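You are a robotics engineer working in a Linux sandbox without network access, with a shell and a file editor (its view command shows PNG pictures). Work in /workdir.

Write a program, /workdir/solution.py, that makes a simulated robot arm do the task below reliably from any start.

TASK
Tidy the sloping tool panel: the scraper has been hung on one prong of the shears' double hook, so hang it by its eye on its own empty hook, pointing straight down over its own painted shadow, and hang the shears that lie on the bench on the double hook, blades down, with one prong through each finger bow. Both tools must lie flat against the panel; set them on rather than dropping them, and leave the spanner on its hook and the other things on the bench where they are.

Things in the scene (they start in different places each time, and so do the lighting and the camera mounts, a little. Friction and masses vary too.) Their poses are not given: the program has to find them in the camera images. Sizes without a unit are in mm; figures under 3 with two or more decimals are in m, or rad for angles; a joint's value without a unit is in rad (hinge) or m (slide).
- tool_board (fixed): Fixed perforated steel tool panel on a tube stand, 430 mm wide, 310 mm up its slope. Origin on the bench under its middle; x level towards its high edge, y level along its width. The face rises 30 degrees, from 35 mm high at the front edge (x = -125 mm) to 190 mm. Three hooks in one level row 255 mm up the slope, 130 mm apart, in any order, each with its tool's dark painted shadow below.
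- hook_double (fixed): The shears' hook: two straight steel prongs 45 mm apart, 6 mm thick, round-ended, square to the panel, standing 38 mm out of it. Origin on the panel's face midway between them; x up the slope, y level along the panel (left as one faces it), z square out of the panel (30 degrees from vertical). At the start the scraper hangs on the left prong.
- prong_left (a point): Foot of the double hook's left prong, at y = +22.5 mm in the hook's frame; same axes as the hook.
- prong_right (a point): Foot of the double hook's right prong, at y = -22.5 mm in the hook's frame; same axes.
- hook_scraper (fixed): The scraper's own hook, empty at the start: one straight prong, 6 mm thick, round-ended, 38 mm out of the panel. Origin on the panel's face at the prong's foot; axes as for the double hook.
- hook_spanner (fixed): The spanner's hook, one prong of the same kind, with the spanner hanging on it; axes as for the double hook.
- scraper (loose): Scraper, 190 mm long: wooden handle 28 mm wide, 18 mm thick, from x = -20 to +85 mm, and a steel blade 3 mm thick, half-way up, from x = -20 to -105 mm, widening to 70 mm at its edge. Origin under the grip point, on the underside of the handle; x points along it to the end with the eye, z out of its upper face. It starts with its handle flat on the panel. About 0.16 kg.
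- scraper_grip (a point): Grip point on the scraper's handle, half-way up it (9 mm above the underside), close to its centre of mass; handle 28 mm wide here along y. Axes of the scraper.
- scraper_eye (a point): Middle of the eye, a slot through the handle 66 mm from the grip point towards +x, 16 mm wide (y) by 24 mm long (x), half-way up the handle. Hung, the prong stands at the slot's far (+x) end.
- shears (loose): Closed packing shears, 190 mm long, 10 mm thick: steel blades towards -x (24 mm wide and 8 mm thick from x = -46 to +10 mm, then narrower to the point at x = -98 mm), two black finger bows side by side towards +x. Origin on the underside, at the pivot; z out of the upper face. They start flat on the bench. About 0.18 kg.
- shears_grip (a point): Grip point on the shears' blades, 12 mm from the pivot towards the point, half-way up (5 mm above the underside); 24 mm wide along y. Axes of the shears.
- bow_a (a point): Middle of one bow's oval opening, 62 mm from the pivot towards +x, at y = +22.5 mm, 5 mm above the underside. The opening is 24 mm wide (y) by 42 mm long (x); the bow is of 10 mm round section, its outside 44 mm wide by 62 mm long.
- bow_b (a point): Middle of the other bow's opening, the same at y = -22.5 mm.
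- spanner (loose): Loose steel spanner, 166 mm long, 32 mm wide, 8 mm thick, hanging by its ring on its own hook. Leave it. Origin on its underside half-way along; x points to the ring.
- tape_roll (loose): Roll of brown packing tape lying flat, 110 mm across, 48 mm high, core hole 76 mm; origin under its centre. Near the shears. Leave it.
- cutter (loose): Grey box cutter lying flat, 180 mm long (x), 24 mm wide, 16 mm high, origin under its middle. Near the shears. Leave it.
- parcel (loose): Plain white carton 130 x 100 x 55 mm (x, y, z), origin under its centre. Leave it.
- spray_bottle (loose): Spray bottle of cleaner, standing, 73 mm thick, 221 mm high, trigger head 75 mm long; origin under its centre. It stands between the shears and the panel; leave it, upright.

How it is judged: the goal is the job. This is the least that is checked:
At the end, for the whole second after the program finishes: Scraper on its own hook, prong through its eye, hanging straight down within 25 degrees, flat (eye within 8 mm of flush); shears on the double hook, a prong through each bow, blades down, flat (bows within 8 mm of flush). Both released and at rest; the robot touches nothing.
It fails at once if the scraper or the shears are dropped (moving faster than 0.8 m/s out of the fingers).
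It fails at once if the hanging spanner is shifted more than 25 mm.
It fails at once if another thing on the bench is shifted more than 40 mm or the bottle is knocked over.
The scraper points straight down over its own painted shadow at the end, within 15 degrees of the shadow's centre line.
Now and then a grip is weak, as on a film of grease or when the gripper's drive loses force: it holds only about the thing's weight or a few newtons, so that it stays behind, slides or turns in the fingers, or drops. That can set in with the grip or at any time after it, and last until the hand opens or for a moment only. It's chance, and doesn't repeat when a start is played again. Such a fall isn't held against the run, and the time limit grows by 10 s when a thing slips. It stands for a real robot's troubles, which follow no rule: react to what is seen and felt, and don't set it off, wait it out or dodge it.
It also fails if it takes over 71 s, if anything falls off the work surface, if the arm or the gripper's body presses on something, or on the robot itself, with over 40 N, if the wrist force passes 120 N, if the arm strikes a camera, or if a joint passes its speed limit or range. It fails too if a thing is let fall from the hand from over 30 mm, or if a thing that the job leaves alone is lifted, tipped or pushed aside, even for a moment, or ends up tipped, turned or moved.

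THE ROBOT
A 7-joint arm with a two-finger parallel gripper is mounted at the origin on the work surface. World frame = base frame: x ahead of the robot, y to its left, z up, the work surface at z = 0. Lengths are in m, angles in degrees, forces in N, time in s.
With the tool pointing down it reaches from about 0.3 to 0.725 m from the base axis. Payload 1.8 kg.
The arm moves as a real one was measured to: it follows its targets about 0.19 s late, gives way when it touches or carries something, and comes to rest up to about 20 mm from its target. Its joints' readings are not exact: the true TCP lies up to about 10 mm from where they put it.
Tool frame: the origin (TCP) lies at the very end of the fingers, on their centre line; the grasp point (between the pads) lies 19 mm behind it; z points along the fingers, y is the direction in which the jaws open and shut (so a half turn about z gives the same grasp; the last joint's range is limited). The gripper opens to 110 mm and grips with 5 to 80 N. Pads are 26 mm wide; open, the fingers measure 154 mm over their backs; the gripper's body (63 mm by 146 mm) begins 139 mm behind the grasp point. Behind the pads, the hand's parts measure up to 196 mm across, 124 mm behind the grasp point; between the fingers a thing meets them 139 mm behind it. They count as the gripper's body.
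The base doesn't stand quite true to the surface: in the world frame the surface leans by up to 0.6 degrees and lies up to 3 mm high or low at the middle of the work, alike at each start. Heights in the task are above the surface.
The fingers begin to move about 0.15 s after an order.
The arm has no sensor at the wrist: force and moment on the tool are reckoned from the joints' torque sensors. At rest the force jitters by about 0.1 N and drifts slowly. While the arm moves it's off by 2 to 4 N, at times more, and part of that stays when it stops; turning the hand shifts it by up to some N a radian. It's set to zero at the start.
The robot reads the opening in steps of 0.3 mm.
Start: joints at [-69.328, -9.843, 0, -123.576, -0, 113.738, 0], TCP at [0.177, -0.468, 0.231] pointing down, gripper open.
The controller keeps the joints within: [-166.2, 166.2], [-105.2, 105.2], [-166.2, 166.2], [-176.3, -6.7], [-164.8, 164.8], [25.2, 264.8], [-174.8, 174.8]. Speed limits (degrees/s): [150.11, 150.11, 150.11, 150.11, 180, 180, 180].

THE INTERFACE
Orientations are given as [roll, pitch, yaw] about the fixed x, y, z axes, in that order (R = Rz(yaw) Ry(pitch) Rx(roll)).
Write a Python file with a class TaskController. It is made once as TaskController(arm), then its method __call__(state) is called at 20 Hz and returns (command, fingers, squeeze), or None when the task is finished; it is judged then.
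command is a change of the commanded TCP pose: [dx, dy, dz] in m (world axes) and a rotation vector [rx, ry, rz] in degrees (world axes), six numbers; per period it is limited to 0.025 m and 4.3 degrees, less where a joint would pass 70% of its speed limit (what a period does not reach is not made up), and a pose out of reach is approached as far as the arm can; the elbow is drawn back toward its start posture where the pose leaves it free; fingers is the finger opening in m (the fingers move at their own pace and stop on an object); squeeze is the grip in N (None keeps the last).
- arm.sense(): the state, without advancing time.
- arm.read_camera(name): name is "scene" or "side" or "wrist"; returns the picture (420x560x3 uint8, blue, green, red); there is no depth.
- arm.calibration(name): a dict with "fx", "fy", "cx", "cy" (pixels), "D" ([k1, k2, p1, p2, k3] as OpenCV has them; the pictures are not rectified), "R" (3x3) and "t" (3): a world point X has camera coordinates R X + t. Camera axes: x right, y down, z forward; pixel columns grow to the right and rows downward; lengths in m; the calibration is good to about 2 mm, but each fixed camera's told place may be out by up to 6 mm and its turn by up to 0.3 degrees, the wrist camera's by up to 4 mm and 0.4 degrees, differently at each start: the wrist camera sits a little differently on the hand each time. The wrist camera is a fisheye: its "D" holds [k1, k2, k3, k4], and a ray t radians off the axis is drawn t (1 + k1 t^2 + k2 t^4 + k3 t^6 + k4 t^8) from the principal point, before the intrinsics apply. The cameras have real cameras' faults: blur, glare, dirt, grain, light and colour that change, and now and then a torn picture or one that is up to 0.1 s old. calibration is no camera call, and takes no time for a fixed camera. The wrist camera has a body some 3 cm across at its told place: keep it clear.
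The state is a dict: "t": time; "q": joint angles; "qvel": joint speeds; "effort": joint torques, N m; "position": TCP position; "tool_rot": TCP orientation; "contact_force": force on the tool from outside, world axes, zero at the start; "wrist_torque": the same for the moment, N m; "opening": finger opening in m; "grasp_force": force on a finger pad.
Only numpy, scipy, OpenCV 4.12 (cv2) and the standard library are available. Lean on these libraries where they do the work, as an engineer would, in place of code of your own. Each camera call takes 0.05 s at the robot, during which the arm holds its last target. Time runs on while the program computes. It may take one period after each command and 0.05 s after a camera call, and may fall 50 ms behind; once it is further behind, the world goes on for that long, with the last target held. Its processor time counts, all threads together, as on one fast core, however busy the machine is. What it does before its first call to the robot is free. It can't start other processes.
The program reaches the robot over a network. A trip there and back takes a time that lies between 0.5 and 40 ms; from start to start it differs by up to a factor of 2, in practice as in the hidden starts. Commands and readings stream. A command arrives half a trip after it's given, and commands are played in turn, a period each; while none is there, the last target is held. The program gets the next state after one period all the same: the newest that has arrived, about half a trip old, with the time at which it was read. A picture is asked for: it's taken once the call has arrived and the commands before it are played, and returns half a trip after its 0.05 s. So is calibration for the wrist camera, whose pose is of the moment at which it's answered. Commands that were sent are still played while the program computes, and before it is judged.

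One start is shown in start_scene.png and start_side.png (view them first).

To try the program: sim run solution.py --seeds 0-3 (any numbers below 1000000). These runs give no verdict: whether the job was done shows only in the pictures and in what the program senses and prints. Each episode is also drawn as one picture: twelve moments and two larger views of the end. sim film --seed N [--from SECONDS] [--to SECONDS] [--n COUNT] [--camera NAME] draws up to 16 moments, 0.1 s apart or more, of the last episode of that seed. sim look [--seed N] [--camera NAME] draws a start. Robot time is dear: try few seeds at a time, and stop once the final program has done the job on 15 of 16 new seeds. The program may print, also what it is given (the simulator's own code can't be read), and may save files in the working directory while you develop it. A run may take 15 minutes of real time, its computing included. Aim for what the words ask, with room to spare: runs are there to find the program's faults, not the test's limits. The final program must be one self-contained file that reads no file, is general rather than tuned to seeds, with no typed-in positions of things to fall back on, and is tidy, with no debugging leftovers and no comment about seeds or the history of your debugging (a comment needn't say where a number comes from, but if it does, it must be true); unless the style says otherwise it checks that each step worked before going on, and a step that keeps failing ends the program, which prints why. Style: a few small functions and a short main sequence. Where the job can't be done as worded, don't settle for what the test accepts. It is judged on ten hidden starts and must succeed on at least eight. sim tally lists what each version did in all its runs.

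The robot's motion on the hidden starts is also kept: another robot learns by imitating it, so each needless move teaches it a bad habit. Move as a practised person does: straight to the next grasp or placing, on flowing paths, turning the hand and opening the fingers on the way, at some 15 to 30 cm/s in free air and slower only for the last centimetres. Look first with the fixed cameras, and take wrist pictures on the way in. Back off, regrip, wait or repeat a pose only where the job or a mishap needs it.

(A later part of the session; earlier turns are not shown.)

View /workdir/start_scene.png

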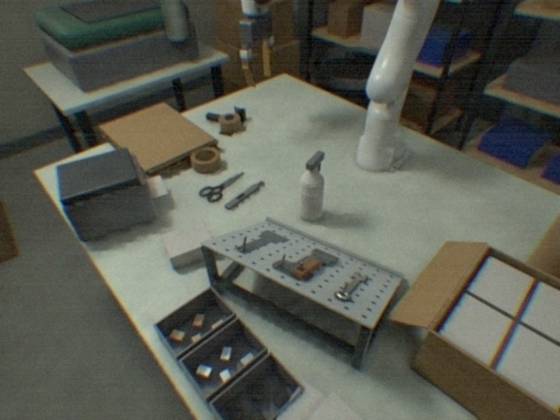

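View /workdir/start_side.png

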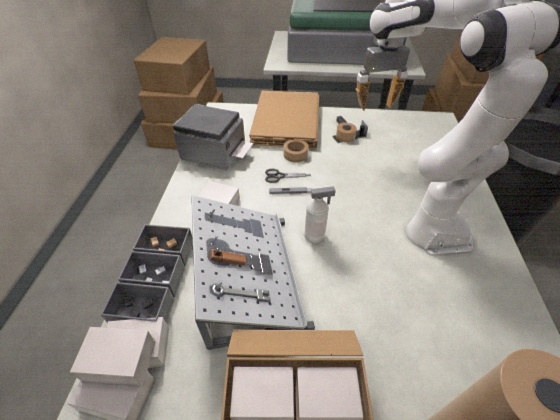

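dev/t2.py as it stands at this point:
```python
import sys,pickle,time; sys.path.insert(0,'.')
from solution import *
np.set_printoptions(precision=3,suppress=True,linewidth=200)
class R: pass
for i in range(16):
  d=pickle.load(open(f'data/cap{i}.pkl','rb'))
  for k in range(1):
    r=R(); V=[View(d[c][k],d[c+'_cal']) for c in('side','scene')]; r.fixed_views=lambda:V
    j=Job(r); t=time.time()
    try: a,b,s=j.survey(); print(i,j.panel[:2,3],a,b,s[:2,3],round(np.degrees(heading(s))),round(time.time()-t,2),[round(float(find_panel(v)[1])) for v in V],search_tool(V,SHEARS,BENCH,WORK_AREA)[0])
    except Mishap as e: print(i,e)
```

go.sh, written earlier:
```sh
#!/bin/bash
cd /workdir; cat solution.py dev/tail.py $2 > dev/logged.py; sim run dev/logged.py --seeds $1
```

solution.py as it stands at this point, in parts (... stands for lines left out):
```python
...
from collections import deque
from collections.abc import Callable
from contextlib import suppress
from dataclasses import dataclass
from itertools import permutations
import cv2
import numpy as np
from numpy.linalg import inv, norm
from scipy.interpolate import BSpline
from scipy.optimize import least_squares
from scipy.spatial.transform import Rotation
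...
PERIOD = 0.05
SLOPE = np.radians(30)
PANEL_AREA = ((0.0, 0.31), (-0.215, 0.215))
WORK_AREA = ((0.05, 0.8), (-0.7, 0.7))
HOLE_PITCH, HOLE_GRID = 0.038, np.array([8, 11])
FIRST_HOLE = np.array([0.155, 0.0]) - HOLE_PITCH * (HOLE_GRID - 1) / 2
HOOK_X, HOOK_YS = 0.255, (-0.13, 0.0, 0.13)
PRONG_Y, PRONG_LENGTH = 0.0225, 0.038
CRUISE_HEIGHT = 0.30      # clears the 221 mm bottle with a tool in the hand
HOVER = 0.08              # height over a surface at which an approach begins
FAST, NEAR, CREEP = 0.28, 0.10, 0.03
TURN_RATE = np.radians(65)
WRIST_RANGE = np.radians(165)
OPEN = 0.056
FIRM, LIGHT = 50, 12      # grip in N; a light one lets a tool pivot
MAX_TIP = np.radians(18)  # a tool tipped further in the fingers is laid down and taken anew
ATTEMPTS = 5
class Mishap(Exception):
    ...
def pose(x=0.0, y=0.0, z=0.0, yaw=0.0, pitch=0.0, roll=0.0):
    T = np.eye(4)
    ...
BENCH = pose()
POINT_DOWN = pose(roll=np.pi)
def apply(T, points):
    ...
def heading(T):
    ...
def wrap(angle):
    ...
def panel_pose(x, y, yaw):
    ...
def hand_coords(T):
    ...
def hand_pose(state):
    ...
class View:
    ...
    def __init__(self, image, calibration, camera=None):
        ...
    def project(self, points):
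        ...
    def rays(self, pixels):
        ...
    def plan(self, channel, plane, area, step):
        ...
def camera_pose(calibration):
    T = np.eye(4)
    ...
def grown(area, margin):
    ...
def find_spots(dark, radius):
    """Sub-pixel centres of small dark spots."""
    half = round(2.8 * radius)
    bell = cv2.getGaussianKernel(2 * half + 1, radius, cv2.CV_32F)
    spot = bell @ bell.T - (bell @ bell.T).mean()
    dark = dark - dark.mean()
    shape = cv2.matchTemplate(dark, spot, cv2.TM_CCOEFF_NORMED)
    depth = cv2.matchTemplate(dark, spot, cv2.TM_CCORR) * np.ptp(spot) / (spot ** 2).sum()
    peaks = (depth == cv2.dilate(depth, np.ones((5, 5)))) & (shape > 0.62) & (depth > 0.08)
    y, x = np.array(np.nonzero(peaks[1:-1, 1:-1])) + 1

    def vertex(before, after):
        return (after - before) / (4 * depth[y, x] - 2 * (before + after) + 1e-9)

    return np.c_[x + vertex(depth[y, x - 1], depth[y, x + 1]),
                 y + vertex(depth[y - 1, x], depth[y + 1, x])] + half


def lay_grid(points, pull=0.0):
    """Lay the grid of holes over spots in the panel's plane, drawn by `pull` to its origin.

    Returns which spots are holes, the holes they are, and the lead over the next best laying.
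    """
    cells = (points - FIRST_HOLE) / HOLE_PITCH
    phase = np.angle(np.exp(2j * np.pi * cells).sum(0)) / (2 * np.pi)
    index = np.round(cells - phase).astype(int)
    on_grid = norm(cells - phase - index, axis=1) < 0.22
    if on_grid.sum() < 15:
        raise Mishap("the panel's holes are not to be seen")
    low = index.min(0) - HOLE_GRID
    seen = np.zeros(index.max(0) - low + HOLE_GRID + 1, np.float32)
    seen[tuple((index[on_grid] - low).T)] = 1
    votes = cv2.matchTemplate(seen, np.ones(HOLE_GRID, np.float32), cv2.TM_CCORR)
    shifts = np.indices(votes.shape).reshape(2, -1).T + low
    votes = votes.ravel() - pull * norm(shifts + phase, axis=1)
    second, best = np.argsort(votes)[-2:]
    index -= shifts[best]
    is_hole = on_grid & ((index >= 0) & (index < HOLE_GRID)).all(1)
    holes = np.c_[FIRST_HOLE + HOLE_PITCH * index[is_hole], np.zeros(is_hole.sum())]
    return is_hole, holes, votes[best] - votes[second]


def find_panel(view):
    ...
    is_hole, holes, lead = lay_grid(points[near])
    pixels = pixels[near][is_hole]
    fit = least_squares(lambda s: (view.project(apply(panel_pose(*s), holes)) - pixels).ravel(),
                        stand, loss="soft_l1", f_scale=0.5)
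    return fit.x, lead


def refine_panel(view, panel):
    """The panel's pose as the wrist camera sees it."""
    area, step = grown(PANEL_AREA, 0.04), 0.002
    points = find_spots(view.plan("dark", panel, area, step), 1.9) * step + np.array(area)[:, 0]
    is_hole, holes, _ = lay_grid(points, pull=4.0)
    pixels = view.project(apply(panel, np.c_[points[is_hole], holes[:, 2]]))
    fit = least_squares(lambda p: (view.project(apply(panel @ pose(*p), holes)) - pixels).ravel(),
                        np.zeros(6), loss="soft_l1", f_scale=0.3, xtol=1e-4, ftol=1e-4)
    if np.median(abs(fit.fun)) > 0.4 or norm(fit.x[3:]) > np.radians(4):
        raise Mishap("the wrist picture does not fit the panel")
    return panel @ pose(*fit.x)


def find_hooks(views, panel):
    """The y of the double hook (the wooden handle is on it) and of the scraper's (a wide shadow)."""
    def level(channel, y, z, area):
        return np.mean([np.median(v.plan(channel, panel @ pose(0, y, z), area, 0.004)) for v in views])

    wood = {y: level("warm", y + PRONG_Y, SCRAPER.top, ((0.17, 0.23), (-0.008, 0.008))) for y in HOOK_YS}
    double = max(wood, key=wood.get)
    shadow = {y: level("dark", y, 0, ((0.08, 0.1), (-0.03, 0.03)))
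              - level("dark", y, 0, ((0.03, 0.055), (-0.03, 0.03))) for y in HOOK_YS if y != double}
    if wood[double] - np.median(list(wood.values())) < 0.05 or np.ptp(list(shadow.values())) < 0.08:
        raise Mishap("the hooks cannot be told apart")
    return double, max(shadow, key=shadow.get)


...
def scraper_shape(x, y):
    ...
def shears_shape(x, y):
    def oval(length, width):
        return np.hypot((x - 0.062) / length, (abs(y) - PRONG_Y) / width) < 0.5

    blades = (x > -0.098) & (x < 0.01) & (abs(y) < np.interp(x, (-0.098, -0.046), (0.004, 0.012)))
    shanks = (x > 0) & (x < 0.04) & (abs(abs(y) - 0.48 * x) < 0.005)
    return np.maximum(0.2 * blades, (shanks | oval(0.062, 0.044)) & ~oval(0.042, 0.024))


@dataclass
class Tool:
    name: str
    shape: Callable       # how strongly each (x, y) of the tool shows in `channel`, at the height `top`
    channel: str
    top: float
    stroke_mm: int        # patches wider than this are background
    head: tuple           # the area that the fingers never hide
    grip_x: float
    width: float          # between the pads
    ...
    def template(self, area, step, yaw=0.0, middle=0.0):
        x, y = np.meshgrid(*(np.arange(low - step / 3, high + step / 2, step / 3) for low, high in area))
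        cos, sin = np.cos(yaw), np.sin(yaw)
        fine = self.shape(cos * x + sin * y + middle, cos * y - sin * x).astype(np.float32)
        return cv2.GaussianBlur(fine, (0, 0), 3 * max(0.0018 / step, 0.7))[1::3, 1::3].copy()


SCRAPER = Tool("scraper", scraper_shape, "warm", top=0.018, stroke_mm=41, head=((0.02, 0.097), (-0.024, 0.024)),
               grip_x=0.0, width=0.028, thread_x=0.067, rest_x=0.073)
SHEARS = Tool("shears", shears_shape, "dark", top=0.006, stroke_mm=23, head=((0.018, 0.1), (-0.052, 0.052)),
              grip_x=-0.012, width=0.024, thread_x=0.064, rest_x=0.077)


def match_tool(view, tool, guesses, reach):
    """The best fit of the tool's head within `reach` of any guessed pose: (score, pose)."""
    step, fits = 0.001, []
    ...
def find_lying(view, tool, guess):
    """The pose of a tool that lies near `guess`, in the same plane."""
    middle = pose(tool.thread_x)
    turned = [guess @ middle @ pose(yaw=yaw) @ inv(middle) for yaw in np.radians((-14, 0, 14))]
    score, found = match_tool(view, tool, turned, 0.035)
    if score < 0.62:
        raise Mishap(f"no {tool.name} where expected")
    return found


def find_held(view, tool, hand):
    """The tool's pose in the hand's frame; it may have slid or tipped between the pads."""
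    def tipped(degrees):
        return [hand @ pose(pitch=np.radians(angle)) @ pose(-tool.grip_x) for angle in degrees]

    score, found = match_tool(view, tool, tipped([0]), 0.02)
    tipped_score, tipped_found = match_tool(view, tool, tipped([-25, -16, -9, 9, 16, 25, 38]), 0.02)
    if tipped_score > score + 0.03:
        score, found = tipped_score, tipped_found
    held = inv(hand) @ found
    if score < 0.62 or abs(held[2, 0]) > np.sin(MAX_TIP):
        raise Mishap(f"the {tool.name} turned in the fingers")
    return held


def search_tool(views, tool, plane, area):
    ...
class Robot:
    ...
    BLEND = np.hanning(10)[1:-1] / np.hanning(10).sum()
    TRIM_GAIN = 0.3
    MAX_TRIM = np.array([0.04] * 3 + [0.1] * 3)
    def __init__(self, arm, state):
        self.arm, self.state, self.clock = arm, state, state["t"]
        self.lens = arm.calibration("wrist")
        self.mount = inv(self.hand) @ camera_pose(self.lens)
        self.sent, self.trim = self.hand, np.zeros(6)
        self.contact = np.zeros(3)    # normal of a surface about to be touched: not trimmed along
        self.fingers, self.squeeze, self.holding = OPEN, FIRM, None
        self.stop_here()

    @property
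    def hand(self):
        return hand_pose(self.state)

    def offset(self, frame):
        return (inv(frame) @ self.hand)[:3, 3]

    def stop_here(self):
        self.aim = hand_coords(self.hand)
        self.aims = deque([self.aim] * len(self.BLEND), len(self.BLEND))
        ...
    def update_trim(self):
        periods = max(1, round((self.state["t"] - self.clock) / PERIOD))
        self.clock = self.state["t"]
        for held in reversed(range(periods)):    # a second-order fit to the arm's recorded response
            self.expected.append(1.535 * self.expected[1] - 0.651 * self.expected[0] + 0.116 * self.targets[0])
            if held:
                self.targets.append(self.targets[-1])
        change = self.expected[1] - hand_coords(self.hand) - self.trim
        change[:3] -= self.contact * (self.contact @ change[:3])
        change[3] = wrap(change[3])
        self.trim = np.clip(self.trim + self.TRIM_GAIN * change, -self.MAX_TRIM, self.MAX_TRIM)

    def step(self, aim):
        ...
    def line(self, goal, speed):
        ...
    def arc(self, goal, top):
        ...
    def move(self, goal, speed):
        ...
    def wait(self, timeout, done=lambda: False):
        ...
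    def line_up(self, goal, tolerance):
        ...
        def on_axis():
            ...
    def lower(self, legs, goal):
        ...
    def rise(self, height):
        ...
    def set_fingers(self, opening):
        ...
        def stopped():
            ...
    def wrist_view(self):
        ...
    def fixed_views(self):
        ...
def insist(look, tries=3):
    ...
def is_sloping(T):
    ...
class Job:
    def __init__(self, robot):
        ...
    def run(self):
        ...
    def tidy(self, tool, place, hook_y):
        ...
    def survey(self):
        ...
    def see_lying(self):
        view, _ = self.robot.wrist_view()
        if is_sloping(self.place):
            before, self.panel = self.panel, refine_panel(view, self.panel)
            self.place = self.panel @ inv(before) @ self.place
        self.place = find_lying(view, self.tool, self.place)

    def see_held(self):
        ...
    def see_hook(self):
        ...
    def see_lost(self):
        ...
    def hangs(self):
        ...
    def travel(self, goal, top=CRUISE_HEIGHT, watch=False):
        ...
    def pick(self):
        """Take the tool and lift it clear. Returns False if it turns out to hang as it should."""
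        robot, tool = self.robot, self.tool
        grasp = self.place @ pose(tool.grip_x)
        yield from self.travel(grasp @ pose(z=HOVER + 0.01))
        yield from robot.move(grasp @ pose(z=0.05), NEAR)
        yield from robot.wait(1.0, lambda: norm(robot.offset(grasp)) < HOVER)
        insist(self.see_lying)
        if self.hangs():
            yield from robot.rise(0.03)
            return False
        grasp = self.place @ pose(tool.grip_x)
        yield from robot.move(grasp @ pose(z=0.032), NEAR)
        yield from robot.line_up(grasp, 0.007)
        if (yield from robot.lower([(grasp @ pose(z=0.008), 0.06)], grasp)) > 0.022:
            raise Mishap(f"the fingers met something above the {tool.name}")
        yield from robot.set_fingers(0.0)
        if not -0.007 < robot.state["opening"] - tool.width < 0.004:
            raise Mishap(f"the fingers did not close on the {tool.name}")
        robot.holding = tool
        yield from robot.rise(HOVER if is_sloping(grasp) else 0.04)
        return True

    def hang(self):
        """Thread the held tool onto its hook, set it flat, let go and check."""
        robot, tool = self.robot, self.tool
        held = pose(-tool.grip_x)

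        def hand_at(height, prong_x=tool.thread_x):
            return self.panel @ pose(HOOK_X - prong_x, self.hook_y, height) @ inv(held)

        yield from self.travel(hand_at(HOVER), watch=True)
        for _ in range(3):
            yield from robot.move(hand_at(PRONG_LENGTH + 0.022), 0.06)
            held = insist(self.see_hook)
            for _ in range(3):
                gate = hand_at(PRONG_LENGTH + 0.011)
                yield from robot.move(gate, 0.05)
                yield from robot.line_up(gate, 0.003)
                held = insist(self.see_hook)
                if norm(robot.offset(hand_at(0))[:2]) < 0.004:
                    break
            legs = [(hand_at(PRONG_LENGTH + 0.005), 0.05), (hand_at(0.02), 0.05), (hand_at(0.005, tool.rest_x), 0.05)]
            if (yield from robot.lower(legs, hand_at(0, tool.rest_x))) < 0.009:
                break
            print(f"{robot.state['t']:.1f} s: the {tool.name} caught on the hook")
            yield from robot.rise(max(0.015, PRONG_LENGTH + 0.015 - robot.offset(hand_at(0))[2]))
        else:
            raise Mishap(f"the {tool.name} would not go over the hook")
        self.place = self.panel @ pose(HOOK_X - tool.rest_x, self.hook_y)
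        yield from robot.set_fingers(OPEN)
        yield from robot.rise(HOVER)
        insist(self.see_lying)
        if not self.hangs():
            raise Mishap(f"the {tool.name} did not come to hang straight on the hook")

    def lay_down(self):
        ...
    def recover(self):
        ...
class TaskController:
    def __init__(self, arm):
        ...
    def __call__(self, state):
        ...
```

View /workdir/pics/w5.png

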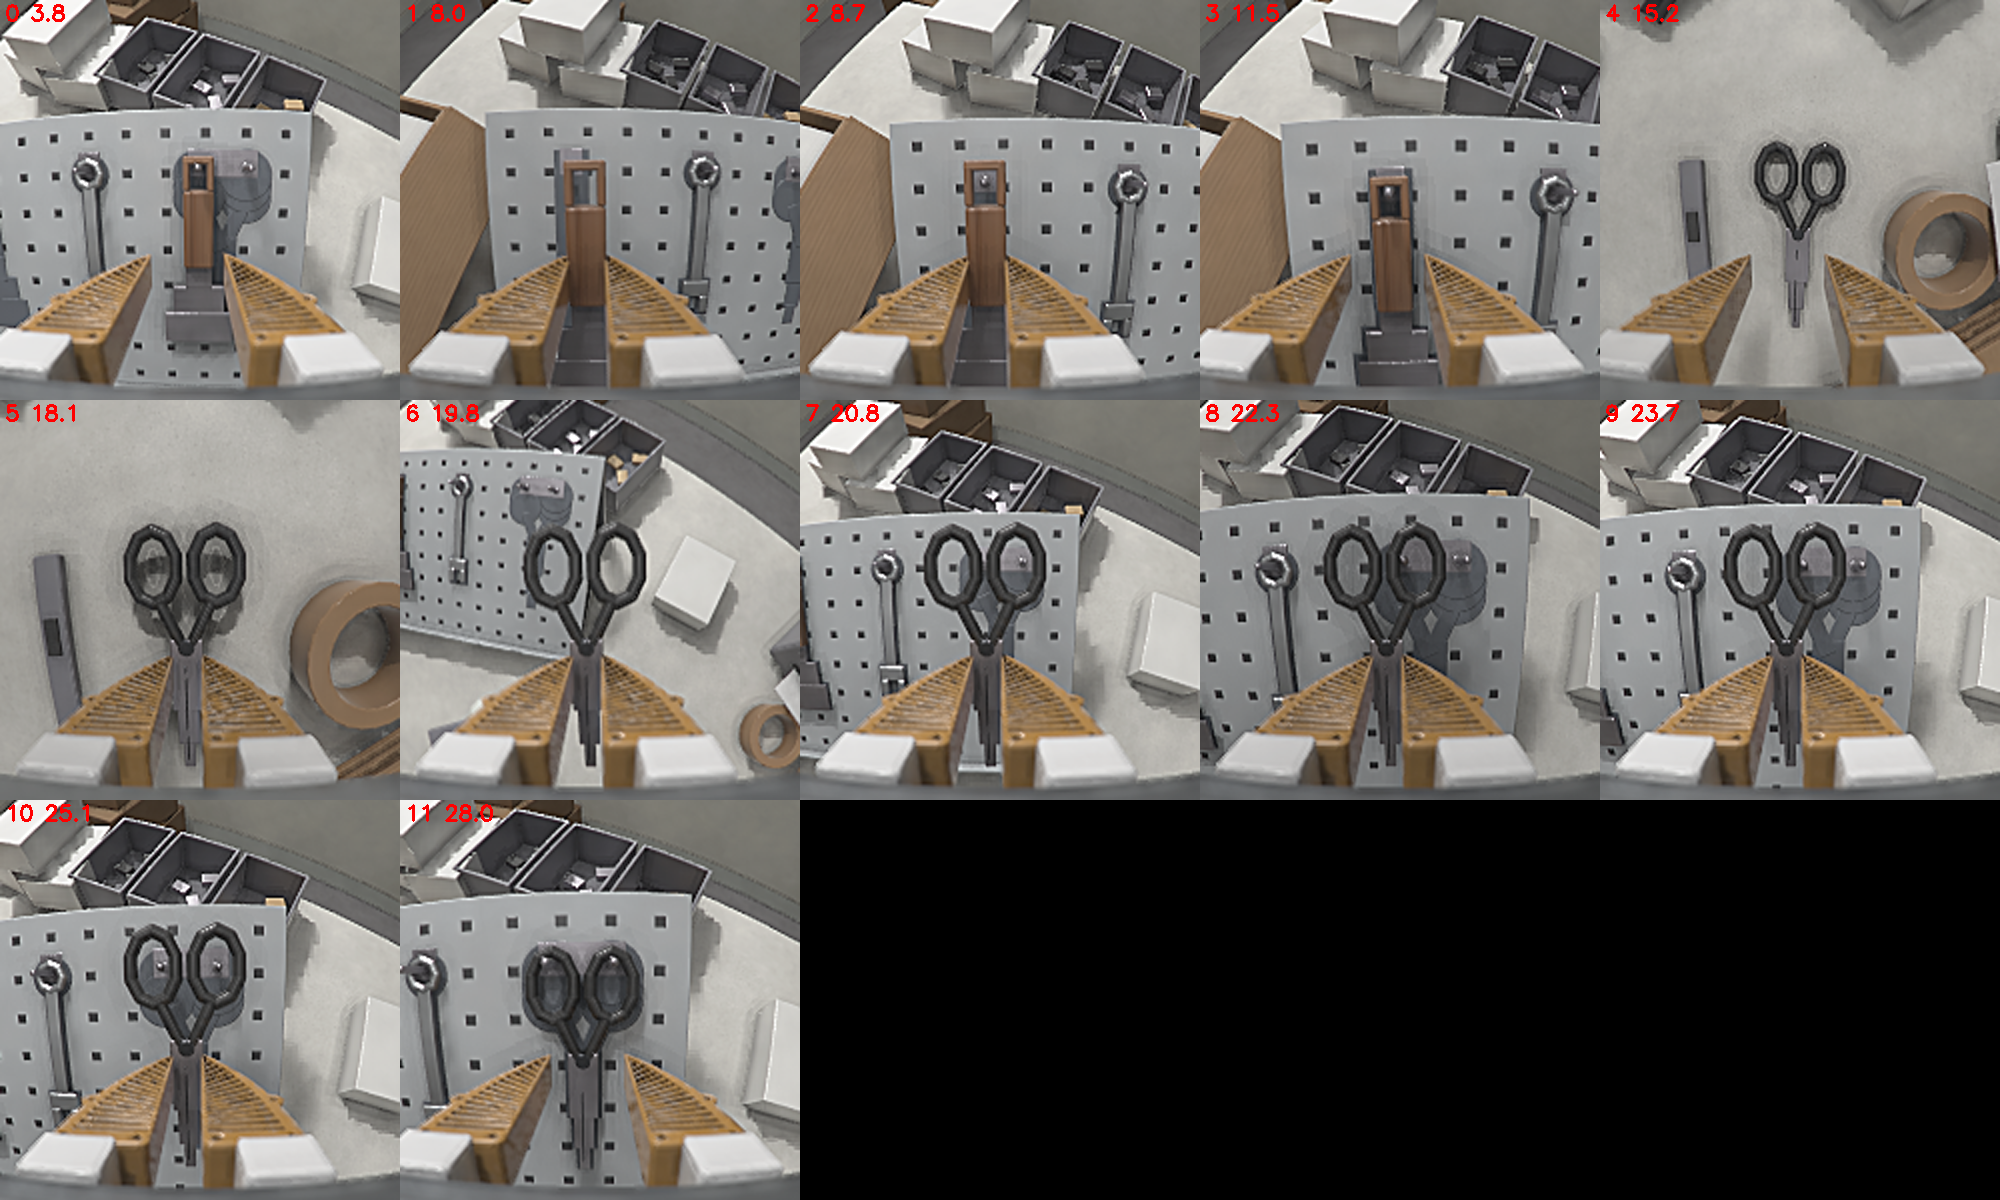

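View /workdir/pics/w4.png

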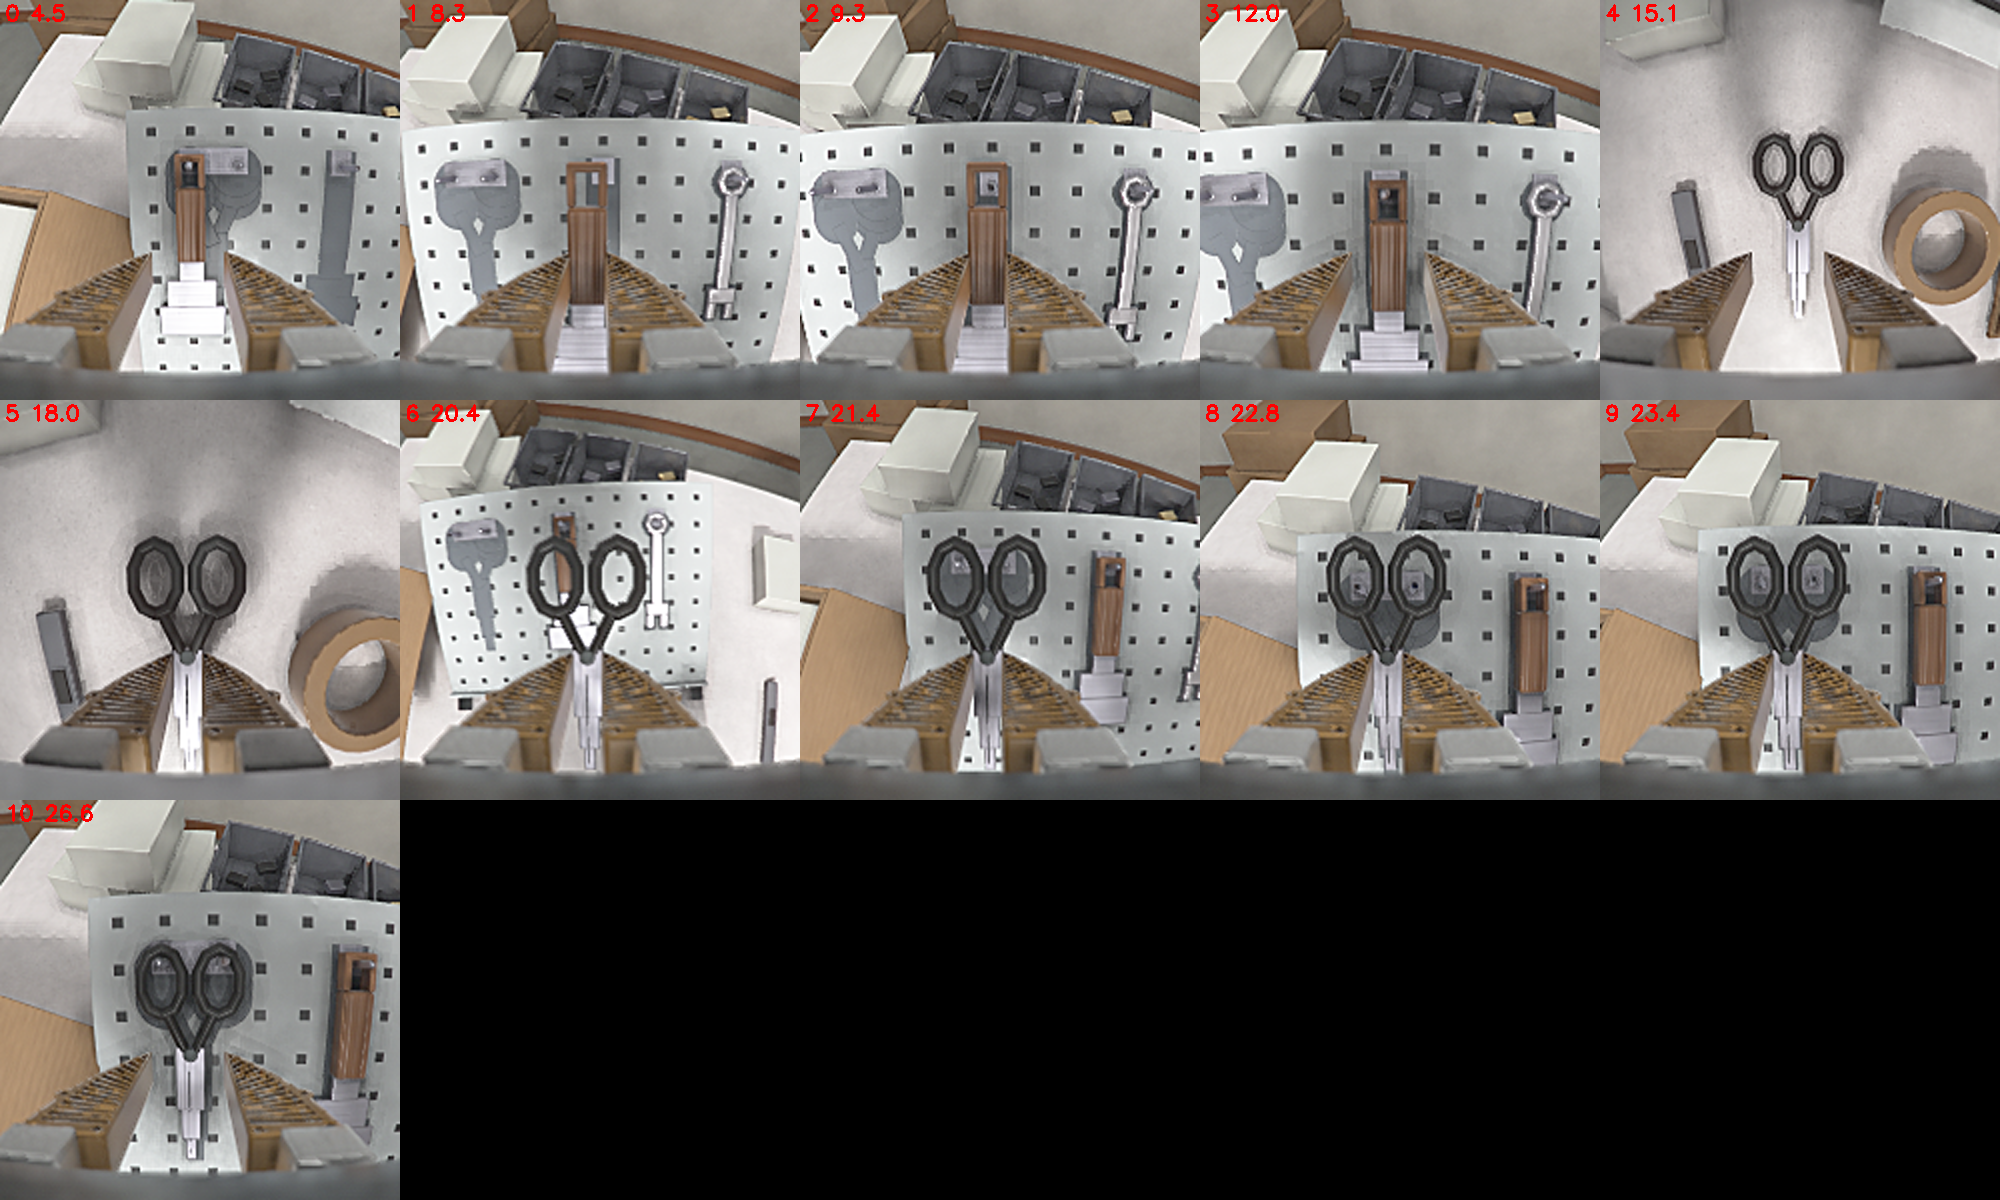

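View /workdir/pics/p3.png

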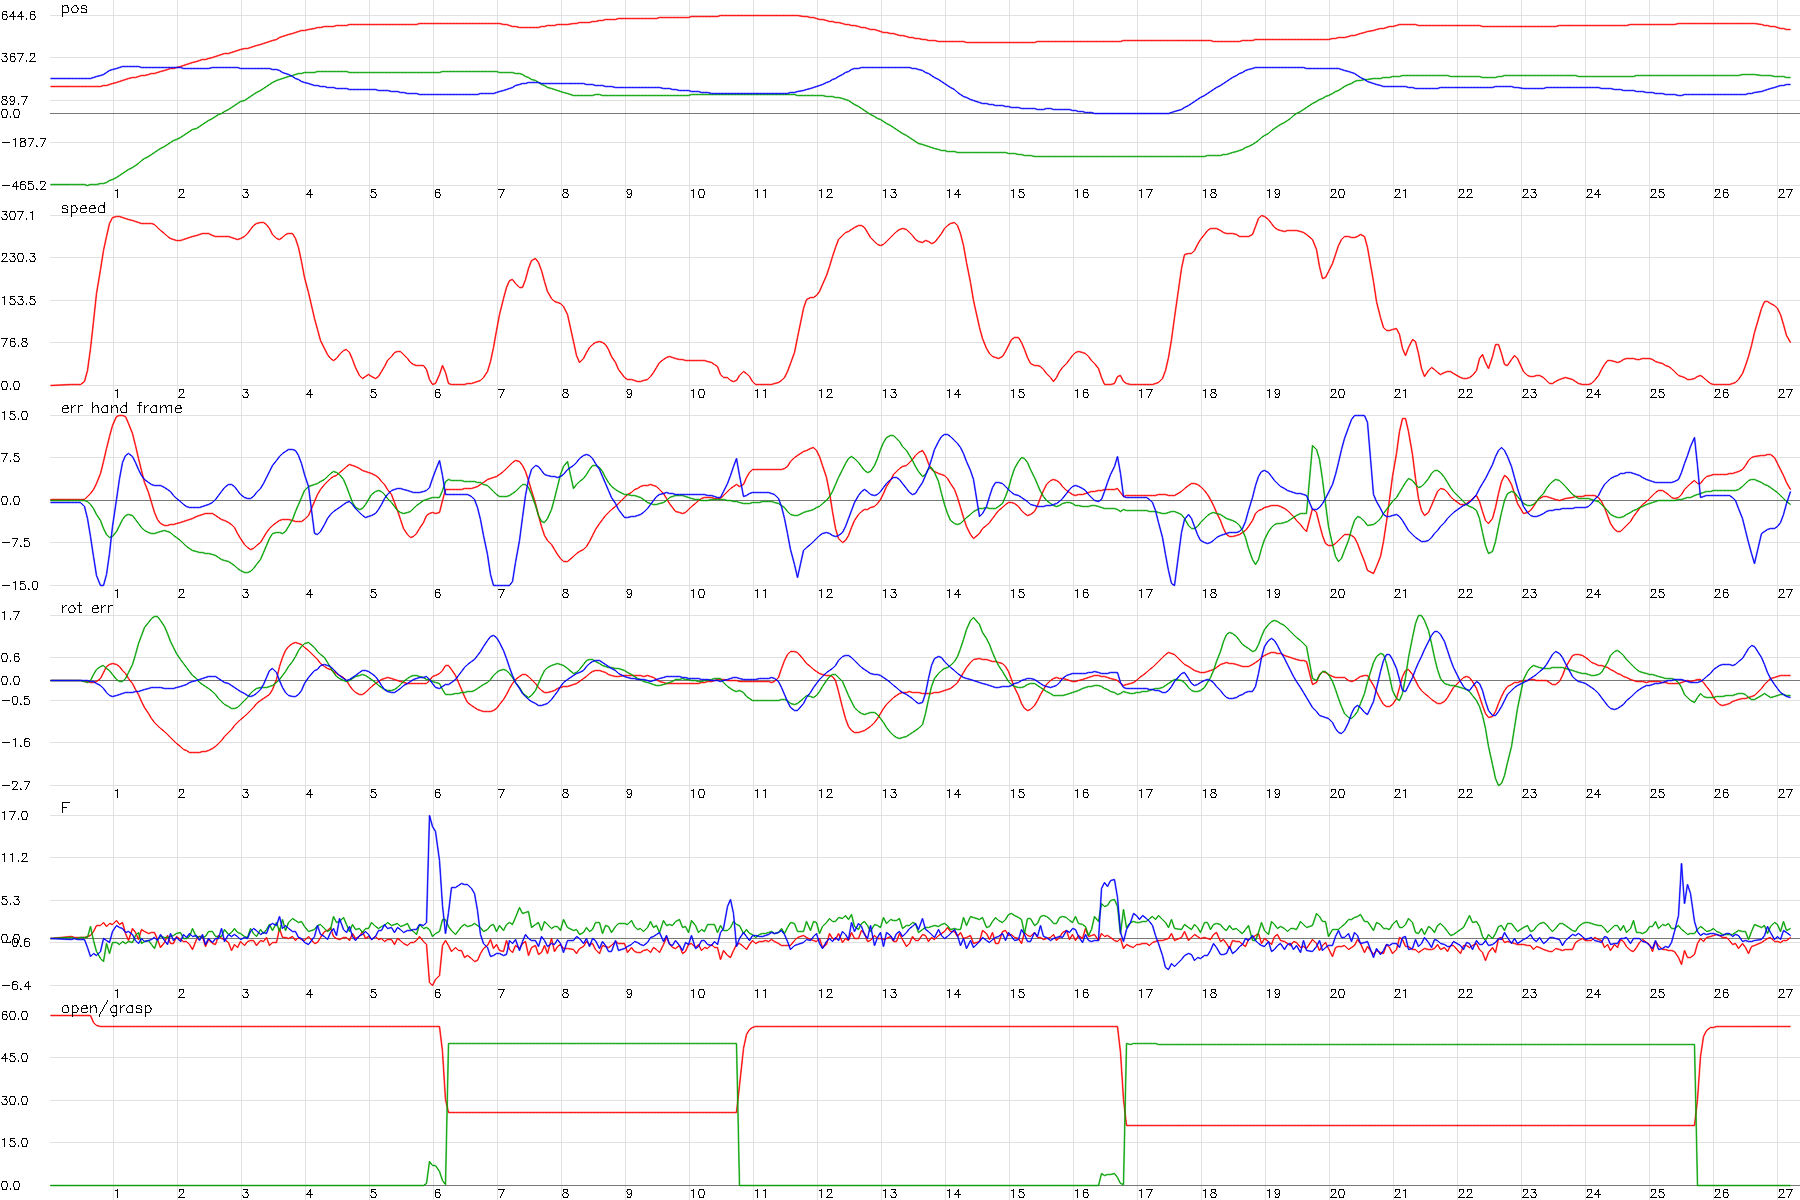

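```bash
cd /workdir; cat > dev/t5.py <<'E'
import sys,pickle,time; sys.path.insert(0,'.')
from solution import *
np.set_printoptions(precision=3,suppress=True,linewidth=200)
A=((-.02,.11),(-.06,.06)); acc=[]
for n,ks in ((0,[4]),(1,[4]),(2,[5,6]),(3,[5,6]),(4,[5,6]),(5,[5,6])):
    L=pickle.load(open(f'data/run{n}.pkl','rb'))
    for k in ks:
        p=L['pics'][k]; H=hand_pose(p[1]); v=View(p[0],L['wrist'],H@L['mount'])
        s,T=match_tool(v,SHEARS,[H@pose(.012)],.02)
        print(n,k,np.array([match_tool(v,SHEARS,[H@pose(.012,0,z)],.02)[0] for z in np.arange(-.02,.011,.004)]))
        g=v.plan('dark',T@pose(z=.006),A,.0002); acc.append((g-g.mean())/g.std())
m=cv2.normalize(-np.mean(acc,0),None,0,255,cv2.NORM_MINMAX).astype('u1'); m=cv2.cvtColor(m,cv2.COLOR_GRAY2BGR)
x,y=np.meshgrid(-.02+.0002*np.arange(m.shape[1]),-.06+.0002*np.arange(m.shape[0]))
o=m.copy(); cv2.drawContours(o,cv2.findContours((shears_shape(x,y)>.5).astype('u1'),cv2.RETR_LIST,1)[0],-1,(0,0,255))
cv2.imwrite('pics/z.png',np.hstack([m,o]))
E
python3 dev/t5.py
```

View /workdir/pics/z.png

```text
0 4 [0.85  0.9   0.933 0.951 0.954 0.941 0.912 0.867]
1 4 [0.789 0.838 0.875 0.899 0.906 0.898 0.875 0.84 ]
2 5 [0.693 0.725 0.749 0.76  0.762 0.747 0.725 0.692]
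2 6 [0.724 0.763 0.788 0.8   0.797 0.781 0.757 0.719]
3 5 [0.768 0.806 0.831 0.84  0.831 0.806 0.77  0.718]
3 6 [0.778 0.826 0.858 0.871 0.866 0.841 0.795 0.733]
4 5 [0.858 0.892 0.909 0.909 0.894 0.863 0.819 0.765]
4 6 [0.844 0.882 0.905 0.91  0.9   0.878 0.838 0.787]
5 5 [0.696 0.733 0.76  0.775 0.779 0.767 0.74  0.703]
5 6 [0.784 0.828 0.858 0.871 0.87  0.858 0.83  0.784]
```

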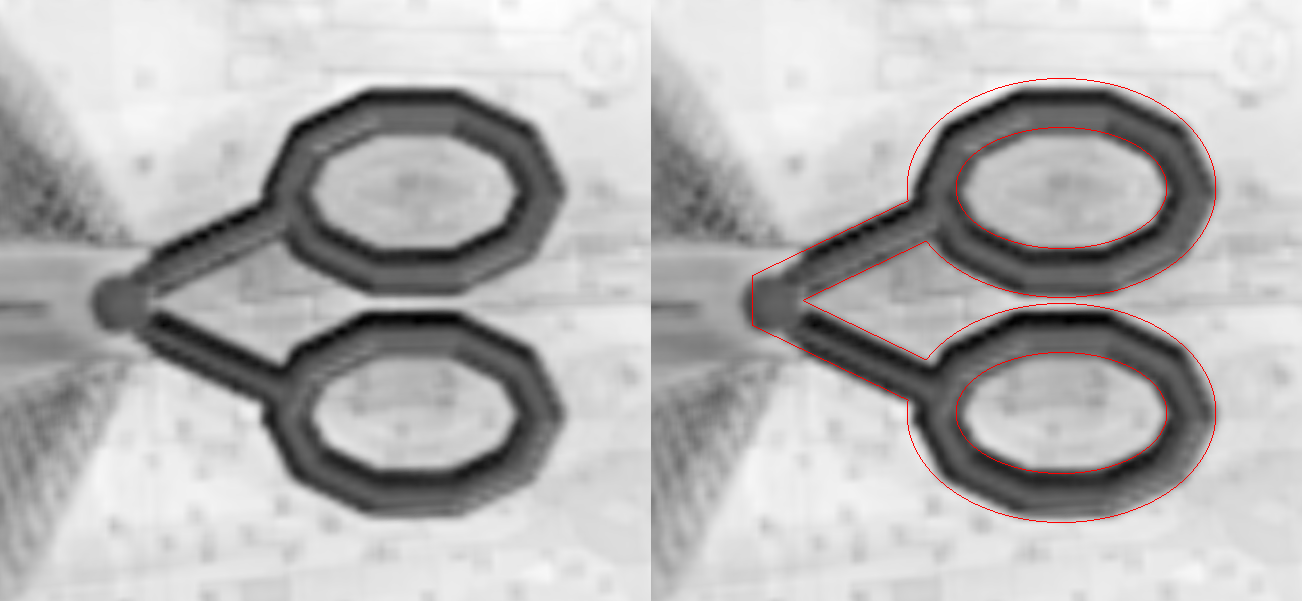

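```bash
cd /workdir; python3 - <<'E'
s=open('solution.py').read()
def rep(a,b):
    global s
    assert s.count(a)==1,(a,s.count(a)); s=s.replace(a,b)
rep("oval(0.062, 0.044)) & ~oval(0.042, 0.024))","oval(0.061, 0.042)) & ~oval(0.041, 0.023))")
rep("abs(abs(y) - 0.48 * x) < 0.005","abs(abs(y) - 0.48 * x) < 0.0045")
a=s.index("def lay_grid"); b=s.index("def find_hooks")
s=s[:a]+'''def regularity(slants, heights):
    """How well rays of these slants fall on the holes' pitch, for each camera height over the panel."""
    return abs(np.exp(2j * np.pi / HOLE_PITCH * heights[:, None, None] * slants).sum(1)).prod(1)


def lay_grid(points, pull=0.0):
    """Lay the grid of holes over spots in the panel's plane, drawn by `pull` to where it is expected.

    Returns which spots are holes, the holes they are, and the lead over the next best laying.
    """
    cells = (points - FIRST_HOLE) / HOLE_PITCH
    phase = np.angle(np.exp(2j * np.pi * cells).sum(0)) / (2 * np.pi)
    index = np.round(cells - phase).astype(int)
    on_grid = norm(cells - phase - index, axis=1) < 0.22
    if on_grid.sum() < 15:
        raise Mishap("the panel's holes are not to be seen")
    low = index.min(0) - HOLE_GRID
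    seen = np.zeros(index.max(0) - low + HOLE_GRID + 1, np.float32)
    seen[tuple((index[on_grid] - low).T)] = 1
    votes = cv2.matchTemplate(seen, np.ones(HOLE_GRID, np.float32), cv2.TM_CCORR)
    shifts = np.indices(votes.shape).reshape(2, -1).T + low
    votes = votes.ravel() - pull * norm(shifts + phase, axis=1)
    second, best = np.argsort(votes)[-2:]
    index -= shifts[best]
    is_hole = on_grid & ((index >= 0) & (index < HOLE_GRID)).all(1)
    holes = np.c_[FIRST_HOLE + HOLE_PITCH * index[is_hole], np.zeros(is_hole.sum())]
    return is_hole, holes, votes[best] - votes[second]


def find_panel(view):
    """The stand's (x, y, yaw) from one fixed camera, and how sure that is."""
    pixels = find_spots(view.dark, 1.1)
    rays, eye = view.rays(pixels), view.camera[:3, 3]
    distances = np.arange(0.3, 0.9, 0.015)
    best = (-1,)
    for yaw in np.radians(np.arange(-75, 76, 1.5)):
        to_panel = inv(panel_pose(0, 0, yaw))
        local = rays @ to_panel[:3, :3].T
        slants = local[:, :2] / -local[:, 2:]
        scores = regularity(slants, apply(to_panel, eye)[2] + distances * np.sin(SLOPE))
        if scores.max() > best[0]:
            best = scores.max(), yaw, distances[scores.argmax()], slants
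    _, yaw, distance, slants = best
    stand = distance * np.cos(yaw), distance * np.sin(yaw), yaw
    eye = apply(inv(panel_pose(*stand)), eye)
    points = eye[:2] + eye[2] * slants
    near = norm(points, axis=1) < 1.0
    is_hole, holes, lead = lay_grid(points[near])
    pixels = pixels[near][is_hole]
    fit = least_squares(lambda s: (view.project(apply(panel_pose(*s), holes)) - pixels).ravel(),
                        stand, loss="soft_l1", f_scale=0.5)
    return fit.x, lead


def refine_panel(view, panel):
    """The panel's pose as the wrist camera sees it."""
    area, step = grown(PANEL_AREA, 0.05), 0.002
    points = find_spots(view.plan("dark", panel, area, step), 1.9) * step + np.array(area)[:, 0]
    eye = (inv(panel) @ view.camera)[:3, 3]
    slants, heights = (points - eye[:2]) / eye[2], eye[2] + np.arange(-0.03, 0.03, 0.002)
    is_hole, holes, lead = lay_grid(eye[:2] + heights[regularity(slants, heights).argmax()] * slants, pull=2.0)
    pixels = view.project(apply(panel, np.c_[points[is_hole], holes[:, 2]]))
    fit = least_squares(lambda p: (view.project(apply(panel @ pose(*p), holes)) - pixels).ravel(),
                        np.zeros(6), loss="soft_l1", f_scale=0.3, xtol=1e-4, ftol=1e-4)
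    if lead < 0.5 or np.median(abs(fit.fun)) > 0.4 or norm(fit.x[3:]) > np.radians(4):
        raise Mishap("the wrist picture does not fit the panel")
    return panel @ pose(*fit.x)


'''+s[b:]
rep('''    y, x = np.array(np.nonzero(peaks[1:-1, 1:-1])) + 1
''','''    y, x = np.array(np.nonzero(peaks[1:-1, 1:-1])) + 1
    if len(x) < 15:
        raise Mishap("the panel's holes are not to be seen")
''')
rep('''    head: tuple           # the area that the fingers never hide
''','''    head: tuple           # the area that the fingers never hide
    sure: float           # least correlation with it that counts as seeing the tool
''')
rep('''               grip_x=0.0, width''','''               sure=0.78, grip_x=0.0, width''')
rep('''              grip_x=-0.012, width''','''              sure=0.58, grip_x=-0.012, width''')
rep("    if score < 0.62:","    if score < tool.sure:")
rep("    if score < 0.62 or","    if score < tool.sure or")
rep("turned, 0.035)","turned, 0.04)")
rep("tipped([-25, -16, -9, 9, 16, 25, 38])","tipped([-24, -13, 13, 24, 36])")
rep("tipped_score > score + 0.03","tipped_score > score + 0.04")
rep('''            yield from robot.move(hand_at(PRONG_LENGTH + 0.022), 0.06)
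''','''            yield from robot.move(hand_at(PRONG_LENGTH + 0.02), 0.06)
            yield from robot.wait(0.5, lambda: robot.speed < 0.08)
''')
rep('''        self.fingers, self.squeeze, self.holding = OPEN, FIRM, None
        self.stop_here()''','''        self.fingers, self.squeeze, self.holding = OPEN, FIRM, None
        self.track = deque([state], 2)
        self.stop_here()''')
rep('''    def offset(self, frame):''','''    @property
    def speed(self):
        before = self.track[0]
        return norm(self.state["position"] - before["position"]) / max(self.state["t"] - before["t"], PERIOD)

    def offset(self, frame):''')
rep("self.arm, self.state, self.clock = arm, state, state[\"t\"]","self.arm, self.state = arm, state")
rep('''round((self.state["t"] - self.clock) / PERIOD))
        self.clock = self.state["t"]
''','''round((self.state["t"] - self.track[-1]["t"]) / PERIOD))
        self.track.append(self.state)
''')
rep("[(grasp @ pose(z=0.008), 0.06)]","[(grasp @ pose(z=0.012), 0.06)]")
open('solution.py','w').write(s)
E
sed -i 's/r=R();/r=R(); r.hand=None;/' dev/t2.py; python3 dev/t2.py | awk '{print $1,$NF}' | tr '\n' ' '
cat > dev/t6.py <<'E'
import sys,pickle,time; sys.path.insert(0,'.')
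import solution as S
from solution import *
np.set_printoptions(precision=2,suppress=True,linewidth=220)
rng=np.random.default_rng(0); _lg=S.lay_grid; last=[0]
def lg(p,pull=0):
    r=_lg(p,pull); last[0]=(r[0].sum(),round(float(_lg(p,0)[2]))); return r
S.lay_grid=lg
for n in sys.argv[1:]:
    L=pickle.load(open(f'data/run{n}.pkl','rb')); P0=panel_pose(*find_panel(View(L['fixed'][0][0],L['side']))[0]); o=[];bad=0;held=[];false=[]
    for e in L['ev']:
        p=L['pics'][e[3]]; H=hand_pose(p[1]); v=View(p[0],L['wrist'],H@L['mount'])
        if e[1]=='refine_panel':
          try:
            P=refine_panel(v,P0); o.append(last[0])
            for k in range(4):
                try: Q=refine_panel(v,P@pose(*rng.uniform(-.025,.025,3),*rng.uniform(-.015,.015,3))); bad+=100*(norm((P-Q)[:3,3])>.003)
                except Mishap: bad+=1
          except Mishap as m: o.append(str(m))
          if p[1]['opening']>.04 and e[0]<13: false.append([max(match_tool(v,t,[H@pose(pitch=np.radians(a))@pose(-t.grip_x)],.02)[0] for a in (0,13,-13)) for t in (SHEARS,)]+[max(match_tool(v,SHEARS,[P@pose(.175,y)],.04)[0] for y in HOOK_YS)])
        if e[1]=='find_held':
            t=SHEARS if p[1]['opening']<.0235 else SCRAPER
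            held.append([match_tool(v,t,[H@pose(pitch=np.radians(a))@pose(-t.grip_x)],.02)[0] for a in (-13,0,13)])
    print(n,[(int(a[0]),a[1]) for a in o],bad); print(np.array(held).T, np.ravel(false))
E
python3 dev/t6.py 0 1 2 3 4 5
```

```text
0 0.8618155121803284 1 0.8964134454727173 2 0.8114370107650757 3 0.8866519927978516 4 0.8934777975082397 5 0.906363844871521 6 0.838719367980957 7 0.8564237356185913 8 0.8432713150978088 9 0.830216646194458 10 0.9085009098052979 11 0.8902077078819275 12 0.878545343875885 13 0.8837702870368958 14 0.9042403697967529 15 0.9080706834793091 0 [(51, 5), (50, 4), (43, 0), (37, 1), (37, 0)] 100
[[0.97 0.8  0.74]
 [0.99 0.96 0.84]
 [0.98 0.81 0.65]] [0.36 0.38 0.21 0.39]
1 [(59, 8), (42, 2), (40, 0), (42, 3), (49, 2)] 3
[[0.96 0.81 0.77]
 [0.98 0.92 0.85]
 [0.97 0.78 0.72]] [0.31 0.33]
2 [(45, 0), (43, 1), (40, 1), (33, 0), (42, 2), (35, 0), (37, 0)] 409
[[0.95 0.96 0.66 0.7  0.67 0.63]
 [0.98 0.98 0.77 0.8  0.79 0.71]
 [0.99 0.99 0.68 0.71 0.69 0.59]] [0.32 0.34 0.25 0.31]
3 [(44, 3), (49, 3), (40, 0), (37, 0), (44, 1), (36, 0), (42, 2), (40, 0), (39, 0)] 2
[[0.97 0.97 0.67 0.67 0.59 0.68 0.67 0.67]
 [0.99 0.99 0.84 0.87 0.75 0.85 0.8  0.79]
 [0.99 0.99 0.76 0.77 0.74 0.73 0.64 0.64]] [0.36 0.31 0.26 0.36]
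4 [(54, 6), (43, 0), (40, 0), (36, 0), (46, 3), (35, 0), (36, 1), (46, 0)] 105
[[0.95 0.96 0.72 0.75 0.7  0.63 0.64]
 [0.98 0.98 0.9  0.91 0.84 0.77 0.76]
 [0.98 0.98 0.86 0.85 0.81 0.74 0.69]] [0.26 0.32 0.38 0.36]
5 [(48, 4), (55, 4), (50, 1), (47, 0), (41, 3), (35, 0), (34, 0), (40, 3), (42, 0)] 0
[[0.97 0.98 0.64 0.71 0.75 0.67 0.75 0.7 ]
 [0.99 0.99 0.79 0.87 0.86 0.76 0.85 0.8 ]
 [0.98 0.98 0.66 0.75 0.67 0.56 0.65 0.64]] [0.29 0.29 0.29 0.27]
```

```bash
cd /workdir; python3 - <<'E'
s=open('solution.py').read()
def rep(a,b):
    global s
    assert s.count(a)==1,(a,s.count(a)); s=s.replace(a,b)
rep('''def lay_grid(points, pull=0.0):
    """Lay the grid of holes over spots in the panel's plane, drawn by `pull` to where it is expected.

''','''def lay_grid(points, close_up=None):
    """Lay the grid of holes over spots in the panel's plane.

    For a close-up from over the point `close_up`, the panel is taken to be about where expected,
    and a laying also loses by each hole near that point that was not seen.
''')
rep('''    seen[tuple((index[on_grid] - low).T)] = 1
    votes''','''    if close_up is not None:
        places = FIRST_HOLE + HOLE_PITCH * (np.moveaxis(np.indices(seen.shape), 0, -1) + low + phase)
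        seen[norm(places - close_up, axis=2) < 0.14] = -0.6
    seen[tuple((index[on_grid] - low).T)] = 1
    votes''')
rep("votes.ravel() - pull * norm(shifts + phase, axis=1)","votes.ravel() - (0 if close_up is None else 2 * norm(shifts + phase, axis=1))")
rep("* slants, pull=2.0)","* slants, eye[:2])")
rep('''        for _ in range(3):
            yield from robot.move(hand_at(PRONG_LENGTH + 0.02)''','''        for _ in range(2):
            yield from robot.move(hand_at(PRONG_LENGTH + 0.02)''')
open('solution.py','w').write(s)
E
sed -i 's/def lg(p,pull=0)/def lg(p,pull=None)/; s/_lg(p,0)\[2\]/r[2]/' dev/t6.py; python3 dev/t6.py 0 1 2 3 4 5 | grep '^[0-9]'
cat > dev/tam_drop.py <<'E'
_S={}
def tamper(c,st,r):
    h=c.robot.holding
    if h and h.name not in _S:
        _S.setdefault('t'+h.name,st['t'])
        if st['t']-_S['t'+h.name]>{'scraper':1.25,'shears':2.0}[h.name]: _S[h.name]=st['t']; print('TAMPER',h.name,st['t'],st['position'])
    for k in('scraper','shears'):
        if k in _S and st['t']-_S[k]<.25: return r[0],.036,r[2]
    return r
E
dev/go.sh 6-7 dev/tam_drop.py
```

```text
0 [(51, 8), (50, 5), (43, 5), (37, 6), (37, 6)] 0
1 [(59, 10), (42, 4), (40, 3), (42, 4), (49, 6)] 0
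2 [(45, 5), (43, 5), (40, 5), (33, 5), (42, 4), (35, 4), (37, 3)] 0
3 [(44, 7), (49, 6), (40, 4), (37, 4), (44, 6), (36, 4), (42, 7), (40, 4), (39, 5)] 0
seed 6: stopped at 33.01 s: the arm or the gripper's body pressed on something with over 40 N (gripper body/arm wrist3 on spray_bottle_c3) (33.01 s, 0.67 s of it while the program computed)
  peaks (forces smoothed over 0.04 s; joint_speed as a share of its limit): {'wrist_N': 42.17, 'joint_speed': 0.51}
  printed:
    TAMPER scraper 7.825 [0.53475287 0.36755203 0.20088955]
    8.4 s: the scraper slipped from the fingers
    23.6 s: no scraper where expected
    26.9 s: no scraper where expected
seed 7: ran (61.15 s, 0.65 s of it while the program computed)
  peaks (forces smoothed over 0.04 s; joint_speed as a share of its limit): {'wrist_N': 18.49, 'joint_speed': 0.63}
  printed:
    TAMPER scraper 7.7917 [0.5442349  0.374154   0.20110016]
    8.3 s: the scraper slipped from the fingers
    24.1 s: no scraper where expected
    TAMPER shears 46.3083 [ 0.47062759 -0.16283032  0.30463801]
    46.8 s: the shears slipped from the fingers
    done: both tools were seen hanging on their hooks
    log 6
seed 6 drawn, picture: /workdir/pics/film_26_6.png
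seed 7 drawn, picture: /workdir/pics/film_26_7.png
2 run
Traceback (most recent call last):
  File "/workdir/dev/t6.py", line 24, in <module>
    print(n,[(int(a[0]),a[1]) for a in o],bad); print(np.array(held).T, np.ravel(false))
              ~~~^^^^^^
ValueError: invalid literal for int() with base 10: 't'
```

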